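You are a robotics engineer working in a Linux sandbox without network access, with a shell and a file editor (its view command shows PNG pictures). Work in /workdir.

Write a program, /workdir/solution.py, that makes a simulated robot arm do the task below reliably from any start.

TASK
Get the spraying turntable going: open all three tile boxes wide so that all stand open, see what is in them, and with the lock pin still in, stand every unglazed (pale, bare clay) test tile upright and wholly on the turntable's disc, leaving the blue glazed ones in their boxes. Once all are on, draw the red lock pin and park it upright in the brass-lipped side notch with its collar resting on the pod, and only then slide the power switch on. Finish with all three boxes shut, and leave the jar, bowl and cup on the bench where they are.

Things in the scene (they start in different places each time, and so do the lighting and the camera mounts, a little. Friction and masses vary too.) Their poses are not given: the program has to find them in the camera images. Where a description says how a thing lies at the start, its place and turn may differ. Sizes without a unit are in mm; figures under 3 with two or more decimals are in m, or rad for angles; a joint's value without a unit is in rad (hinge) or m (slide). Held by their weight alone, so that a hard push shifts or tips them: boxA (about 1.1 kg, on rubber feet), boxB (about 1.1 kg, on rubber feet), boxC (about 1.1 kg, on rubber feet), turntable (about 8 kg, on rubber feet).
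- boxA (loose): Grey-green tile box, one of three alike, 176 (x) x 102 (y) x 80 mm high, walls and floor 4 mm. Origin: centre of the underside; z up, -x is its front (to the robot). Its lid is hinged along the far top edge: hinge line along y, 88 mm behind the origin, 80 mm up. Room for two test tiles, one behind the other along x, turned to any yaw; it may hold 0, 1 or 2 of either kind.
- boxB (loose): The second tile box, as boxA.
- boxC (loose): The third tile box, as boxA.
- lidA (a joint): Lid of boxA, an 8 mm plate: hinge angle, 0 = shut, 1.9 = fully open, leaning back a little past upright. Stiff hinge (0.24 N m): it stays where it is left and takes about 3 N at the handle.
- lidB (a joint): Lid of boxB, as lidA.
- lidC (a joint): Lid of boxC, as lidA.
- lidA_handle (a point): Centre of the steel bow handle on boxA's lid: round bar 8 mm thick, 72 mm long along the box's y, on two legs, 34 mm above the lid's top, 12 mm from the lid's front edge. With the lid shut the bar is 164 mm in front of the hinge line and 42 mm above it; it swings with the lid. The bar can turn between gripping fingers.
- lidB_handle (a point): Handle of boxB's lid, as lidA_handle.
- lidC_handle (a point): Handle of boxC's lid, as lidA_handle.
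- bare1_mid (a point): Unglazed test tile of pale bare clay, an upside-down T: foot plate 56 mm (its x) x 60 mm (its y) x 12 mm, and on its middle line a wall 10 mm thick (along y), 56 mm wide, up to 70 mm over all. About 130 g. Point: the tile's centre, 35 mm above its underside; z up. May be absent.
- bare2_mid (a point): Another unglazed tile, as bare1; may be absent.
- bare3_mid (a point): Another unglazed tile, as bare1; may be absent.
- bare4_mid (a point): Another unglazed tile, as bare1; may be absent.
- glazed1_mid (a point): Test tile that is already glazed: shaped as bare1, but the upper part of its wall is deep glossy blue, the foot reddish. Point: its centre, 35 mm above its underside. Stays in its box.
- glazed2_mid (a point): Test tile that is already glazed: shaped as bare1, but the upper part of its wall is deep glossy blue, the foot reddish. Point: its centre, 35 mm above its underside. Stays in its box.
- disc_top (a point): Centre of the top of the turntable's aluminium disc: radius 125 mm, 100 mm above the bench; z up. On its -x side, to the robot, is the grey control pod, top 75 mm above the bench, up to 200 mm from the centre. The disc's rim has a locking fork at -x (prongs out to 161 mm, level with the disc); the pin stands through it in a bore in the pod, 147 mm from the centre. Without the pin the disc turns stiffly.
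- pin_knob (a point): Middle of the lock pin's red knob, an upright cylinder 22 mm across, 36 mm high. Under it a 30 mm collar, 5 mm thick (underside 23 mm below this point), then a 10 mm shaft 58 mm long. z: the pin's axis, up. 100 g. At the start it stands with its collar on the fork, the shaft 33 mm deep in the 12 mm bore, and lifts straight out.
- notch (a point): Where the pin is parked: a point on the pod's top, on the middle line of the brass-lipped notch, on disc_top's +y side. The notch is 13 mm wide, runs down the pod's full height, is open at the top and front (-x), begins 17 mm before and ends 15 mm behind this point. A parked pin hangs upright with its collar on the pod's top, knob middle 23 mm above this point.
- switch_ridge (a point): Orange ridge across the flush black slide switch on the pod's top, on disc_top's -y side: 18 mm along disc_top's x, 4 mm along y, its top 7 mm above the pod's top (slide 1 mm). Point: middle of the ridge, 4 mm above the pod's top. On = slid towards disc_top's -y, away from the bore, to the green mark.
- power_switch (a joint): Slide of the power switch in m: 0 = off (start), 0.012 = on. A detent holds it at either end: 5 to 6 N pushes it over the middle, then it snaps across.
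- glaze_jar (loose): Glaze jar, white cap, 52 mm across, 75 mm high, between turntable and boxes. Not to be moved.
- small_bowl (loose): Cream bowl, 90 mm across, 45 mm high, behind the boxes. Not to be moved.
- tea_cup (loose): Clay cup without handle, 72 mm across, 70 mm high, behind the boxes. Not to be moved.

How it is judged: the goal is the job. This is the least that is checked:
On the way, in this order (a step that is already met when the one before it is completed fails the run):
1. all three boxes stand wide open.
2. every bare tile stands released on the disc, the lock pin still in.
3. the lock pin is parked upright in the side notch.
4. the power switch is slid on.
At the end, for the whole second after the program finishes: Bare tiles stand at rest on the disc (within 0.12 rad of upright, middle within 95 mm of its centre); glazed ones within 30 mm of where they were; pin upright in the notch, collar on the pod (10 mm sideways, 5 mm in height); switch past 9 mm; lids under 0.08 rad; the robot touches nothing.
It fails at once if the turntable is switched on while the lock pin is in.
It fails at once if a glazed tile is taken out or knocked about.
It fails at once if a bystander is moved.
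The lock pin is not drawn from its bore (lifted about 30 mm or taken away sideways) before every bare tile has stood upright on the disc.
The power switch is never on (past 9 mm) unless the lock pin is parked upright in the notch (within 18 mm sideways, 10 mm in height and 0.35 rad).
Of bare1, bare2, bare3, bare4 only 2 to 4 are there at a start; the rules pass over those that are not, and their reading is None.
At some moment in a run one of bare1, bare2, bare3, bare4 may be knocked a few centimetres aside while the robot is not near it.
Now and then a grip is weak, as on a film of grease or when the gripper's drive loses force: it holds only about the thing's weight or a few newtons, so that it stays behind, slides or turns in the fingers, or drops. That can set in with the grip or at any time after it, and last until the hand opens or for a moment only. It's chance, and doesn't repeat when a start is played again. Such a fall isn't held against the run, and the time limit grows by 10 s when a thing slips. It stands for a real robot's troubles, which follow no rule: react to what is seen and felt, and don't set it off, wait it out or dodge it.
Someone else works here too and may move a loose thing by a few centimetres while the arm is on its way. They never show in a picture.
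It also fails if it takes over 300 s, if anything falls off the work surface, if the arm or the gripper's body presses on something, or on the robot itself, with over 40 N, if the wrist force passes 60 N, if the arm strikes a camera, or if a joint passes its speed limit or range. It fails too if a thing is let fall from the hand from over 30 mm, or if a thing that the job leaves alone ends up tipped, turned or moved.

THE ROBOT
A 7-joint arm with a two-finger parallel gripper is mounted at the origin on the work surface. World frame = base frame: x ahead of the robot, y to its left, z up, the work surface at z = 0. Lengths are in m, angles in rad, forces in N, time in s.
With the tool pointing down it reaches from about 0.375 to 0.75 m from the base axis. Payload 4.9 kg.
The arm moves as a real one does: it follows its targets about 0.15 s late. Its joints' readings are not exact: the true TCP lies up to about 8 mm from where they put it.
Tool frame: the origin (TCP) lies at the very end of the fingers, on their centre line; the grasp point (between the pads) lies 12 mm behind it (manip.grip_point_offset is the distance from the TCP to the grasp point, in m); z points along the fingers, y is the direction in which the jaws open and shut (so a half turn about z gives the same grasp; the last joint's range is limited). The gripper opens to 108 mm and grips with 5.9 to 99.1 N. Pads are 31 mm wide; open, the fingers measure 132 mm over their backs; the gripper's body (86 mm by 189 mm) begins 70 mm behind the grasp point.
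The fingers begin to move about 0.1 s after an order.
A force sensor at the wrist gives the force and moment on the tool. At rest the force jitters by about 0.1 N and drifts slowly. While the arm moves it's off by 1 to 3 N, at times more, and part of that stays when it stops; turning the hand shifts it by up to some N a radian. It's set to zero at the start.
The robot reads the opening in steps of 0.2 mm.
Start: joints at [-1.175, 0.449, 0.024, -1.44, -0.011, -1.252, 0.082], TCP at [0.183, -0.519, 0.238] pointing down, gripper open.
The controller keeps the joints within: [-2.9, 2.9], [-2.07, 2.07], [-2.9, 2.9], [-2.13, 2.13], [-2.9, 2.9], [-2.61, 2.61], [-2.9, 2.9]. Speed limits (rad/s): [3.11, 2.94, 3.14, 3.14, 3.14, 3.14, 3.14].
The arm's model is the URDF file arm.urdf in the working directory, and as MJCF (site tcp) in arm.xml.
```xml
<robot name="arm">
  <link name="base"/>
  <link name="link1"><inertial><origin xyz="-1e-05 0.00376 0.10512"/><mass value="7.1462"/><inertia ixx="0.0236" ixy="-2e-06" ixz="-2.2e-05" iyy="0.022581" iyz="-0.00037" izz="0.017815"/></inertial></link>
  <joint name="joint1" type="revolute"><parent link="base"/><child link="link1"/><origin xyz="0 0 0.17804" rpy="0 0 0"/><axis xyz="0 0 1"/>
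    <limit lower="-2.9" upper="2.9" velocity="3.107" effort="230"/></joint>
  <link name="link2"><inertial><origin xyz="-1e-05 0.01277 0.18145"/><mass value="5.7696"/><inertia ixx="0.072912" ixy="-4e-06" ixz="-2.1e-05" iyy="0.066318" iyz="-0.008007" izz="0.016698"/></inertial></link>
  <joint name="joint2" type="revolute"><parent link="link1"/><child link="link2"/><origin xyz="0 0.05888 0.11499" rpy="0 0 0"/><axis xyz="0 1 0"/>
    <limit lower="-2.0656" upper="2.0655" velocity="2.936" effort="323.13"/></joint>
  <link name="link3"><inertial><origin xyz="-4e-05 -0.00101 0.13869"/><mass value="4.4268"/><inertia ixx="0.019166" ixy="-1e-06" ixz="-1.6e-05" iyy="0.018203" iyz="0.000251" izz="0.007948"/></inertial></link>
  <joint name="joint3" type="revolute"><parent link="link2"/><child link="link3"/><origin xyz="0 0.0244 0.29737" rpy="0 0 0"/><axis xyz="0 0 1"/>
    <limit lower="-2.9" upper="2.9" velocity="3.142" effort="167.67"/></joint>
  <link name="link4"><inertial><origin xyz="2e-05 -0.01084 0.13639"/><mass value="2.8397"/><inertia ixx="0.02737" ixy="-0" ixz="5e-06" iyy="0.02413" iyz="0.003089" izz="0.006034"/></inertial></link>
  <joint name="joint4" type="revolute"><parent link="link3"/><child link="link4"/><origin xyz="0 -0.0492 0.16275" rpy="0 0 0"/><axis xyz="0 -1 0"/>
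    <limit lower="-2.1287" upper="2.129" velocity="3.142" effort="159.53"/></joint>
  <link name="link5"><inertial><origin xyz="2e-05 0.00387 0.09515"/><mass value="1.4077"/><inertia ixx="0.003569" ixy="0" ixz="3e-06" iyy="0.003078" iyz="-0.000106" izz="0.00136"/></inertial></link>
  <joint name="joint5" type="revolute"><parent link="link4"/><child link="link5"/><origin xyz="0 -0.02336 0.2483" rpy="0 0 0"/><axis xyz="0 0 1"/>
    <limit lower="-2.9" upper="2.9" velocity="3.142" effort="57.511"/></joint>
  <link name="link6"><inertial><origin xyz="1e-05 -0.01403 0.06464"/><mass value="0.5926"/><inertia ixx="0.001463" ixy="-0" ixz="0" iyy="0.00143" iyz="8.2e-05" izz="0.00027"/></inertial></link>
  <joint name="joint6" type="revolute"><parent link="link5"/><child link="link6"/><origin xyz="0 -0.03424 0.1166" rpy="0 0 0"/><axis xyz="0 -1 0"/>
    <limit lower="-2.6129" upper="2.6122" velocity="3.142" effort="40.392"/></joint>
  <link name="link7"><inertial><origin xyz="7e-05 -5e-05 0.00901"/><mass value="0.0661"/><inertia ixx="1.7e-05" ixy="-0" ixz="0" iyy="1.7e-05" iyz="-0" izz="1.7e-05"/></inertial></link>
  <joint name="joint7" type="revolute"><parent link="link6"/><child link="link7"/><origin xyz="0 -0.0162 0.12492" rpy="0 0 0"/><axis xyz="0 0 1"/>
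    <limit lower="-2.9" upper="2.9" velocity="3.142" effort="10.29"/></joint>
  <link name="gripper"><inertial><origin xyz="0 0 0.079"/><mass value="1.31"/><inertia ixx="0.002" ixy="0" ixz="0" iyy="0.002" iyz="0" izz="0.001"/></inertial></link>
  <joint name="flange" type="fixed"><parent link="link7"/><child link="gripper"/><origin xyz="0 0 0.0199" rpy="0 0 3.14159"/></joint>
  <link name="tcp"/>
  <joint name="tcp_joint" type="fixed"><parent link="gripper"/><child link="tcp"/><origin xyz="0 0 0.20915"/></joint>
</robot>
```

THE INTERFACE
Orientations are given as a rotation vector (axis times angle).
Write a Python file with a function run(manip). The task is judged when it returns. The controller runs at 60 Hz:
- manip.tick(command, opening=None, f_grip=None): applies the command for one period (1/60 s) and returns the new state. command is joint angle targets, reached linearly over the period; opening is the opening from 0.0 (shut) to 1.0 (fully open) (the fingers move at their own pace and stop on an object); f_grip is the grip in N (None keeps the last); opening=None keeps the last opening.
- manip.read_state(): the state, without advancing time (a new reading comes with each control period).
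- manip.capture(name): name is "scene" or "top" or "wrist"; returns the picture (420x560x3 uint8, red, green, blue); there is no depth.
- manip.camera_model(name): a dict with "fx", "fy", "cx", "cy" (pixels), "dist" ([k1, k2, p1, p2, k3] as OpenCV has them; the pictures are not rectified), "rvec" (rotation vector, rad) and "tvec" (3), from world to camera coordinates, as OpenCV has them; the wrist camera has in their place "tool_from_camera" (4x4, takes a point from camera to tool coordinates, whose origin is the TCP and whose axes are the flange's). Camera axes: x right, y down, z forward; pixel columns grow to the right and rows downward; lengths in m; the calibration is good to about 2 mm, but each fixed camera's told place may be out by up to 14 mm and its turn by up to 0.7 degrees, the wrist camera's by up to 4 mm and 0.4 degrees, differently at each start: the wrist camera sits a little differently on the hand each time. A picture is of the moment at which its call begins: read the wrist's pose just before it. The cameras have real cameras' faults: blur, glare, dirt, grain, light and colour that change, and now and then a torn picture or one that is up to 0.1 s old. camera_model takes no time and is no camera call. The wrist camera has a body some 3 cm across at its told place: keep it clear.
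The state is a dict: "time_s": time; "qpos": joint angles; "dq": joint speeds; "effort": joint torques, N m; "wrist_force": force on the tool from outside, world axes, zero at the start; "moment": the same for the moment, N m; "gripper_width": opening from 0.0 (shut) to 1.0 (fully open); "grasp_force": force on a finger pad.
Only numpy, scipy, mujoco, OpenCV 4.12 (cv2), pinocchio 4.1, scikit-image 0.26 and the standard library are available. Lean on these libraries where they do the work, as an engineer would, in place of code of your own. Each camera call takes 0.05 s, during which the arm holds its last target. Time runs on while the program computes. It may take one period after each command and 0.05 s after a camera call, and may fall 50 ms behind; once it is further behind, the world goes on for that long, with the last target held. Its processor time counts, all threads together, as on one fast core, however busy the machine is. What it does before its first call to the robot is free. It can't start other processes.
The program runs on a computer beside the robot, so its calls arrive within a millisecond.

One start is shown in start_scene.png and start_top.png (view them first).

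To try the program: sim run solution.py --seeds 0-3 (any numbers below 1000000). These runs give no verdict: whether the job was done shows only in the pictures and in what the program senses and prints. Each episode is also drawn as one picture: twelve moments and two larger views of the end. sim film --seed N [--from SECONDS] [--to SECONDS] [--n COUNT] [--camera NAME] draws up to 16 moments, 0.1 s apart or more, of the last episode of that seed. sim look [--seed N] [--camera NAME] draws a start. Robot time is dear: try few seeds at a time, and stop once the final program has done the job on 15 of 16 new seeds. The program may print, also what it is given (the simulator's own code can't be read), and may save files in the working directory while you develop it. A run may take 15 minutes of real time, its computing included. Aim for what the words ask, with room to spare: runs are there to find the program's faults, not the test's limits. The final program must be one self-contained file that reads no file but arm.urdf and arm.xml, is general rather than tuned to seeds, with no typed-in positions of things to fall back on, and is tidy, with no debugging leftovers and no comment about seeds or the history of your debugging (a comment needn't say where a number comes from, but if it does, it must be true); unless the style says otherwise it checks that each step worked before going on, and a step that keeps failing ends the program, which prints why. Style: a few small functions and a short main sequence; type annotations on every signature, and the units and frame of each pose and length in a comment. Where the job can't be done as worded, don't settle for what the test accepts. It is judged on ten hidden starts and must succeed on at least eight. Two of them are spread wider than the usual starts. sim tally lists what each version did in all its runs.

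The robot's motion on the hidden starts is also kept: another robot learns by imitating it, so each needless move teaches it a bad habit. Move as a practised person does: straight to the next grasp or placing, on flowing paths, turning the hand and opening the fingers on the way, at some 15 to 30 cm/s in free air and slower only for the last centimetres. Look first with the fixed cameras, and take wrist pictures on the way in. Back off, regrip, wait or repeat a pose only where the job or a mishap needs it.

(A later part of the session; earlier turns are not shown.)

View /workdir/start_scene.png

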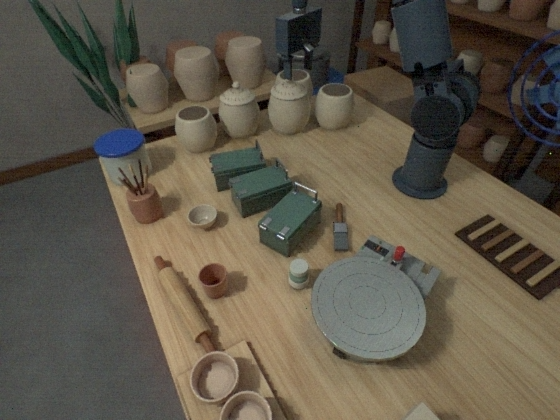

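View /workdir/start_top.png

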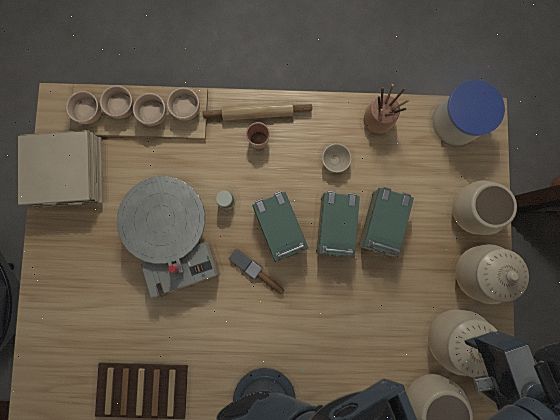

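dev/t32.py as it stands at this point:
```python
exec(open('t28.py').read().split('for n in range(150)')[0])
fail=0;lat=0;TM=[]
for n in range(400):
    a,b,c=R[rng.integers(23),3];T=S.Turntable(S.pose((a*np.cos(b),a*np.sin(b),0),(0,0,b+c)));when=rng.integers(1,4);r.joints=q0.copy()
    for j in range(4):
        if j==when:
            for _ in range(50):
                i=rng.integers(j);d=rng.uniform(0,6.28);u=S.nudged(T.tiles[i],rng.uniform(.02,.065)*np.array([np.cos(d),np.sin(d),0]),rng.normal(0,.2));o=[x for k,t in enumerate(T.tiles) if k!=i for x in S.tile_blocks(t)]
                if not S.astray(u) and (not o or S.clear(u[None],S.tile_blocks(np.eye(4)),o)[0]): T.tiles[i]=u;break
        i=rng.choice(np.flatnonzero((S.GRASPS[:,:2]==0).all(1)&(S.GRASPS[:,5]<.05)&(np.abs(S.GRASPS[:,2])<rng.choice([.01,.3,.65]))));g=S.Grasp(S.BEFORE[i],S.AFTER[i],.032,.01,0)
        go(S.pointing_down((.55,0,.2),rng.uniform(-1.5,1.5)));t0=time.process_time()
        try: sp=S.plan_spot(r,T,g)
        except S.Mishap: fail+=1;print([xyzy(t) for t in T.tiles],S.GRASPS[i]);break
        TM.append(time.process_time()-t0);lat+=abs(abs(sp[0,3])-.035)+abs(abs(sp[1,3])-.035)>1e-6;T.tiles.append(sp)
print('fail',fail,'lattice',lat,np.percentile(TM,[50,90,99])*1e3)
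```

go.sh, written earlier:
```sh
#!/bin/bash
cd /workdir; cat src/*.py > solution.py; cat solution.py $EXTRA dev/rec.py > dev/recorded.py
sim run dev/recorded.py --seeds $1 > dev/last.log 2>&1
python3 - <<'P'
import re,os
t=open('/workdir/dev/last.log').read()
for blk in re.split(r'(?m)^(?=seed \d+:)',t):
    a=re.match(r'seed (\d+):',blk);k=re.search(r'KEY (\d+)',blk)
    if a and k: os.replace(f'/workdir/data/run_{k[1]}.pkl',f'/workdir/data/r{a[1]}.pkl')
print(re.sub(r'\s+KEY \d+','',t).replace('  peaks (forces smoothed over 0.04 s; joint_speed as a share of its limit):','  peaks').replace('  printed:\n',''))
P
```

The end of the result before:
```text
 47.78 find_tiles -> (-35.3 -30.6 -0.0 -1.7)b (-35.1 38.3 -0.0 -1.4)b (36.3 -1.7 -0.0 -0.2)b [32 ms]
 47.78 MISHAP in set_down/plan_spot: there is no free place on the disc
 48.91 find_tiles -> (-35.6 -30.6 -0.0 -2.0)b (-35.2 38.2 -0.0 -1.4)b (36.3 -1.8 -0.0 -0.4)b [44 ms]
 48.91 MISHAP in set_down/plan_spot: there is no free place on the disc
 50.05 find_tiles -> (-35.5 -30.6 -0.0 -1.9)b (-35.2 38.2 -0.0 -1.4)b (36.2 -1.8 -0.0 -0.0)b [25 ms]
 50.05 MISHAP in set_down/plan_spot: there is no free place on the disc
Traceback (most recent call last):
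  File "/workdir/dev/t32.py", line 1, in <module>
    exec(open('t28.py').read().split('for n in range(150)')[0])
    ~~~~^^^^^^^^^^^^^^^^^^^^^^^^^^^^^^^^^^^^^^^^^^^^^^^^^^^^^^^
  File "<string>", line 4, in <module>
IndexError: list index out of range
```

```bash
cd /workdir/dev && python3 t32.py 1 | tail -22
```

```text
[[20.7, -22.5, 100.0, -2.1], [-45.0, 0.0, 100.0, 90.0], [20.0, 45.0, 100.0, 90.0]] [0.   0.   0.   0.03 0.   0.03 0.  ]
fail 1 lattice 379 [ 2.28 22.88 32.53]
```

```bash
cd /workdir && python3 dev/show.py 101 speed; python3 dev/show.py 101 ev | grep -E 'plan_|MISHAP|offset|lid_angle'
```

View /workdir/pics/a.png

```text
still (<1 cm/s): 7.4 s of 68.1; path 9.14 m
 17.80 plan_grasp -> tile (639.7 -33.6 4.3 124.1) [10.0, 0.0, -18.0, 180.0, 32.0, 32.0] [8 ms]
 20.67 plan_spot -> (35.0 35.0 100.0 90.0) [2 ms]
 24.00 plan_grasp -> tile (466.5 -137.3 4.0 -34.2) [0.0, 0.0, 0.0, 0.0, 32.0, 32.0] [6 ms]
 27.98 plan_spot -> (-35.0 35.0 100.0 0.0) [4 ms]
 32.42 offset_seen -> [1. 1.] [0.34] [4 ms]
 32.70 offset_seen -> [2. 1.] [0.7] [0 ms]
 32.92 offset_seen -> [3. 2.] [0.76] [0 ms]
 38.03 offset_seen -> [3. 0.] [0.68] [0 ms]
 40.68 offset_seen -> [0. 0.] [1.0] [0 ms]
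 42.60 lid_angle -> 1.840 [13 ms]
 48.57 lid_angle -> 1.832 [16 ms]
 54.62 lid_angle -> 1.860 [16 ms]
 58.90 plan_grasp -> tile (487.1 275.6 103.0 32.1) [0.0, 0.0, 0.0, 0.0, 32.0, 32.0] [8 ms]
 62.82 plan_spot -> (-35.0 35.0 100.0 0.0) [0 ms]
 63.13 MISHAP in set_down/approach: it slipped out of the fingers
 63.13 MISHAP in set_down: it slipped out of the fingers
 63.13 plan_grasp -> tile (486.5 275.5 103.0 32.4) [0.0, 0.0, 0.0, 0.0, 32.0, 32.0] [5 ms]
 65.20 plan_spot -> (-35.0 35.0 100.0 0.0) [3 ms]
```

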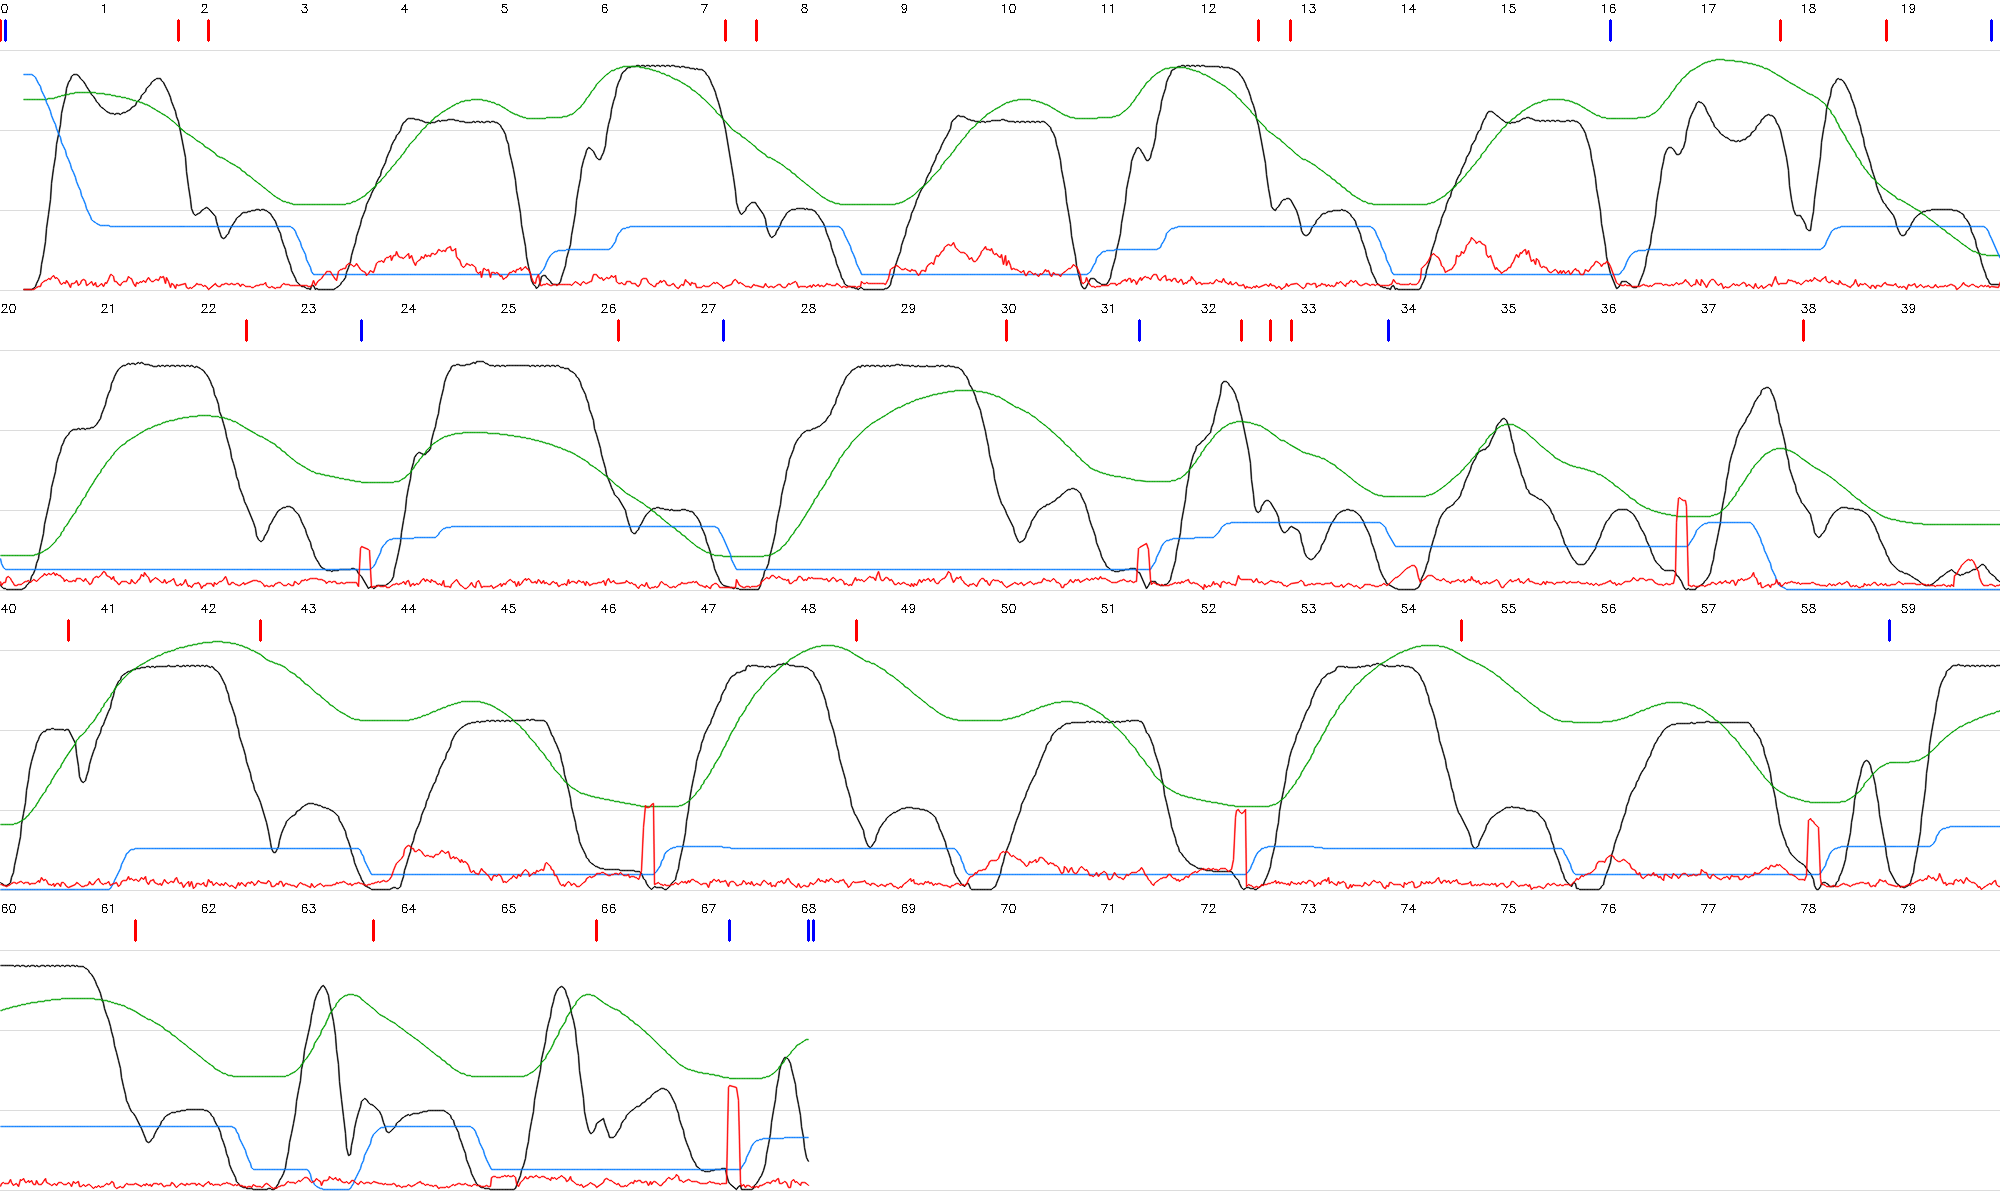

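```bash
cd /workdir && cat src/*.py > solution.py; awk 'length>120{print FILENAME": "FNR": "length}' solution.py; tail -c 120 solution.py | cat -A | tail -2; cat > dev/fin.sh <<'E'
#!/bin/bash
cd /workdir; sim run solution.py --seeds $1 > dev/fin_$1.log 2>&1
sed 's/(forces smoothed[^)]*)//' dev/fin_$1.log | grep -v 'drawn, picture\|printed:' | cut -c1-220
python3 - <<P
import re,cv2,numpy as np
ims=[]
for s,f in re.findall(r'seed (\d+) drawn, picture: (\S+)',open('/workdir/dev/fin_$1.log').read()):
    im=cv2.imread(f);t=cv2.resize(im[675+100:675+380,650:1130],None,fx=2,fy=2,interpolation=cv2.INTER_CUBIC);cv2.putText(t,s,(5,30),0,1,(0,0,255),2);ims.append(t)
while len(ims)%2: ims.append(ims[0]*0)
cv2.imwrite('/workdir/pics/a.png',np.vstack([np.hstack(ims[i:i+2]) for i in range(0,len(ims),2)]))
P
E
chmod +x dev/fin.sh; dev/fin.sh 200-203
```

View /workdir/pics/a.png

```text
    except StepFailed as failure:$
        print(f"Stopped, because a step keeps failing, {failure}.")$
seed 200: ran (82.18 s)
  peaks : {'wrist_N': 21.65, 'joint_speed': 0.53}
    20.6 s, loading a tile: it slipped out of the fingers
    54.0 s, parking the pin: it slipped out of the fingers
    Done: 4 tiles stand on the disc.
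seed 201: ran (71.35 s, 0.12 s of it while the program computed)
  peaks : {'wrist_N': 17.03, 'joint_speed': 0.62}; upsets: ['bare2 knocked at 11.5 s']
    Done: 3 tiles stand on the disc.
seed 202: ran (70.08 s, 0.05 s of it while the program computed)
  peaks : {'wrist_N': 16.82, 'joint_speed': 0.51}; upsets: ['bare2 knocked at 36.6 s']
    Done: 2 tiles stand on the disc.
seed 203: ran (77.69 s, 0.06 s of it while the program computed)
  peaks : {'wrist_N': 15.22, 'joint_speed': 0.51}; upsets: ['bare4 knocked at 15.7 s']
    Done: 4 tiles stand on the disc.
4 run
```

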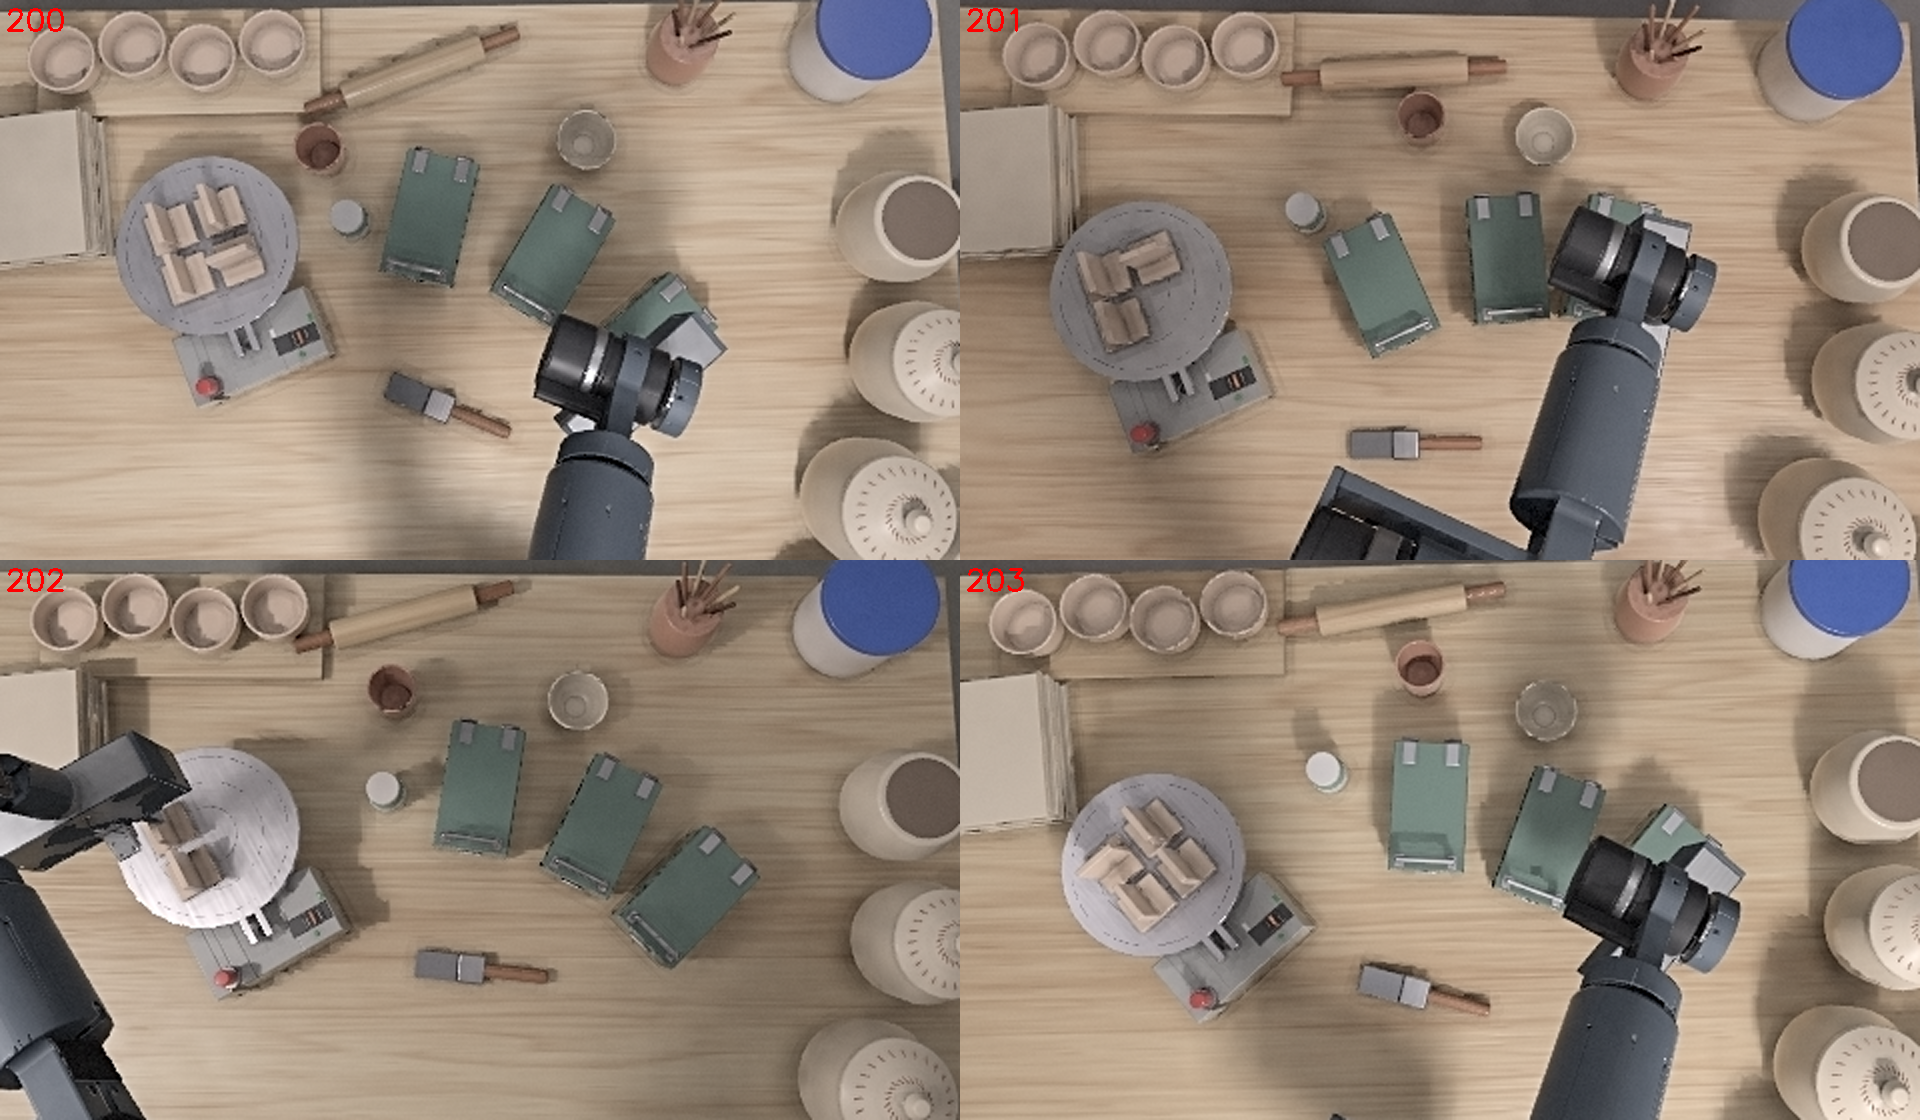

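```bash
cd /workdir && sim film --seed 201 --from 48 --to 48.2 --n 1 --camera top; dev/fin.sh 204-209
```

View /workdir/pics/a.png

```text
picture: /workdir/pics/part_1_201.png
seed 204: ran (70.6 s, 0.07 s of it while the program computed)
  peaks : {'wrist_N': 15.55, 'joint_speed': 0.55}; upsets: ['bare2 knocked at 25.5 s']
    Done: 3 tiles stand on the disc.
seed 205: ran (70.86 s, 0.07 s of it while the program computed)
  peaks : {'wrist_N': 16.16, 'joint_speed': 0.51}; upsets: ['bare2 knocked at 15.0 s']
    Done: 3 tiles stand on the disc.
seed 206: ran (87.06 s, 0.07 s of it while the program computed)
  peaks : {'wrist_N': 16.35, 'joint_speed': 0.49}; upsets: ['bare3 knocked at 64.0 s']
    28.0 s, loading a tile: it slipped out of the fingers
    Done: 4 tiles stand on the disc.
seed 207: ran (89.94 s, 0.06 s of it while the program computed)
  peaks : {'wrist_N': 16.47, 'joint_speed': 0.5}; upsets: ['bare3 knocked at 50.1 s']
    43.6 s, loading a tile: the wrist camera gives no steady fix on the tile
    49.5 s, loading a tile: the wrist camera gives no steady fix on the tile
    Done: 4 tiles stand on the disc.
seed 208: ran (76.97 s)
  peaks : {'wrist_N': 20.08, 'joint_speed': 0.48}; upsets: ['bare2 knocked at 33.4 s']
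    29.4 s, loading a tile: it slipped out of the fingers
    Done: 3 tiles stand on the disc.
seed 209: ran (64.63 s, 0.06 s of it while the program computed)
  peaks : {'wrist_N': 16.65, 'joint_speed': 0.53}
    36.2 s, parking the pin: it slipped out of the fingers
    Done: 2 tiles stand on the disc.
6 run
```

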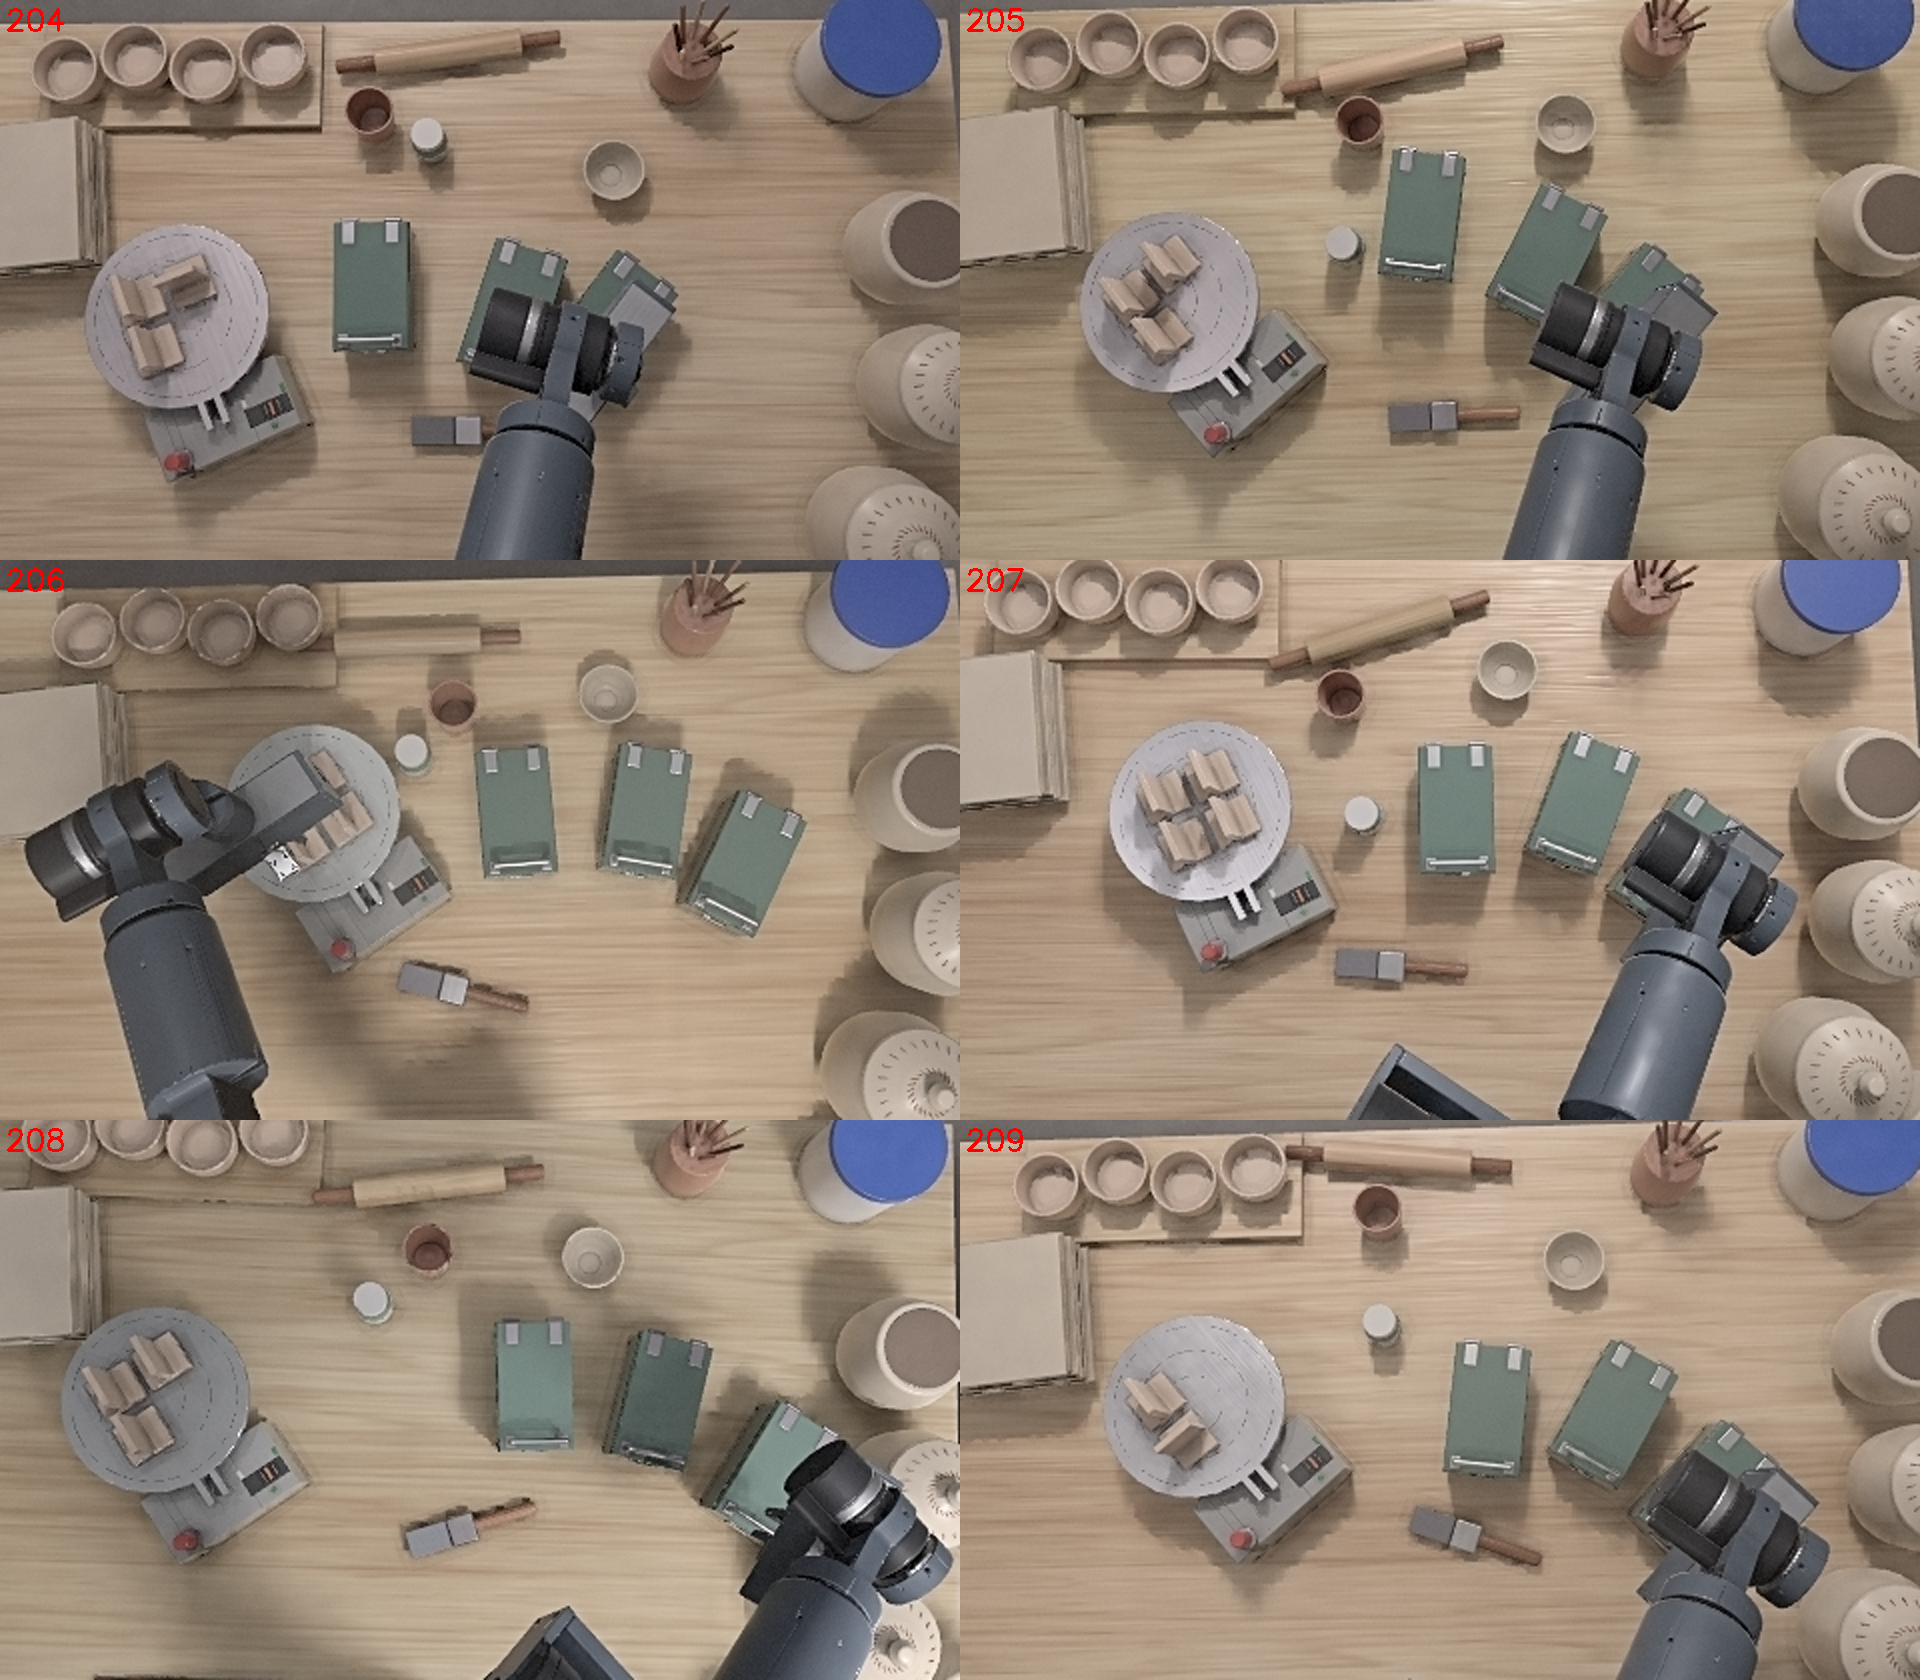

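```bash
cd /workdir && dev/go.sh 207 | cut -c1-200; python3 dev/show.py 207 ev 38 50 | cut -c1-150;  python3 - <<'E'
import pickle
L=pickle.load(open(f'/workdir/data/r207.pkl','rb'));print([(i,p['name'][0],round(p['st']['time_s'],1)) for i,p in enumerate(L['pics'])][18:40])
E
```

```text
seed 207: ran (95.66 s, 0.71 s of it while the program computed)
  peaks {'wrist_N': 18.05, 'joint_speed': 0.5}; upsets: ['bare3 knocked at 56.3 s']
    34.9 s, loading a tile: the wrist camera gives no steady fix on the tile
    58.6 s, loading a tile: the wrist camera gives no steady fix on the tile
    Done: 4 tiles stand on the disc.
seed 207 drawn, picture: /workdir/pics/film_70_207.png
1 run

 39.94    pic25 wrist fit n=171 (477.9 -356.8 2.1 -36.3) score [0.32] agree 0.58
 39.94    pic25 wrist fit n=72 (444.9 -331.2 6.1 -0.6) score [0.75] agree 0.71
 39.94 find_tiles -> (1.9 -1.8 -0.0 35.8)b [8 ms]
 40.99    pic26 top fit n=147 (533.9 295.0 -1.5 26.3) score [0.89] agree 0.90
 40.99    pic26 top fit n=72 (485.9 310.7 98.5 25.7) score [0.77, 0.61] agree 0.86
 40.99    pic26 top fit n=72 (550.0 342.0 98.5 27.1) score [0.77, 0.61] agree 0.60
 40.99 find_tiles -> (-36.0 35.4 -0.0 -0.6)b (35.3 35.1 -0.0 0.8)b [20 ms]
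 41.73 plan_spot -> (35.0 -35.0 100.0 0.0) [2 ms]
 44.52    pic27 wrist fit n=42 (542.6 300.5 -1.5 26.7) score [0.81] agree 0.79
 45.83    pic28 top fit n=171 (464.8 -366.9 2.1 -35.8) score [0.69] agree 0.78
 45.83    pic28 top fit n=72 (497.0 -391.1 6.1 134.6) score [0.58, 0.21] agree 0.76
 45.83 find_tiles -> (40.3 -0.7 0.0 170.5)b [8 ms]
 45.83    pic28 top fit n=171 (546.1 -233.5 1.8 -20.6) score [0.64] agree 0.70
 45.83    pic28 top fit n=72 (502.4 -219.4 5.8 -6.1) score [0.79, 0.41] agree 0.95
 45.83    pic28 top fit n=72 (583.4 -249.0 5.8 -7.6) score [0.79, 0.41] agree 0.71
 45.83 find_tiles -> (-45.9 -2.1 -0.0 14.6)G (40.3 -1.3 -0.0 13.0)G [8 ms]
 45.83    pic28 top fit n=172 (537.6 -55.6 0.8 1.4) score [0.59] agree 0.75
 45.83 find_tiles ->  [4 ms]
 46.23 plan_grasp -> tile (509.9 -381.2 6.1 134.1) [0.0, 0.0, -12.0, 180.0, 32.0, 32.0] [8 ms]
 49.09    pic29 wrist fit n=172 (481.9 -360.2 2.1 -36.8) score [0.28] agree 0.53
 49.09    pic29 wrist fit n=172 (478.1 -358.1 2.1 -36.0) score [0.28] agree 0.50
 49.09    pic29 wrist fit n=72 (510.3 -382.4 6.1 132.3) score [0.77] agree 0.68
 49.09 find_tiles -> (0.1 -0.1 0.0 168.3)b [8 ms]
[(18, 'w', 33.9), (19, 'w', 34.1), (20, 'w', 34.2), (21, 'w', 34.4), (22, 'w', 34.6), (23, 'w', 34.8), (24, 't', 37.6), (25, 'w', 39.9), (26, 't', 41.0), (27, 'w', 44.5), (28, 't', 45.8), (29, 'w', 49.1), (30, 't', 50.1), (31, 'w', 53.7), (32, 't', 54.9), (33, 'w', 57.6), (34, 'w', 57.8), (35, 'w', 58.0), (36, 'w', 58.1), (37, 'w', 58.3), (38, 'w', 58.5), (39, 't', 61.3)]
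```

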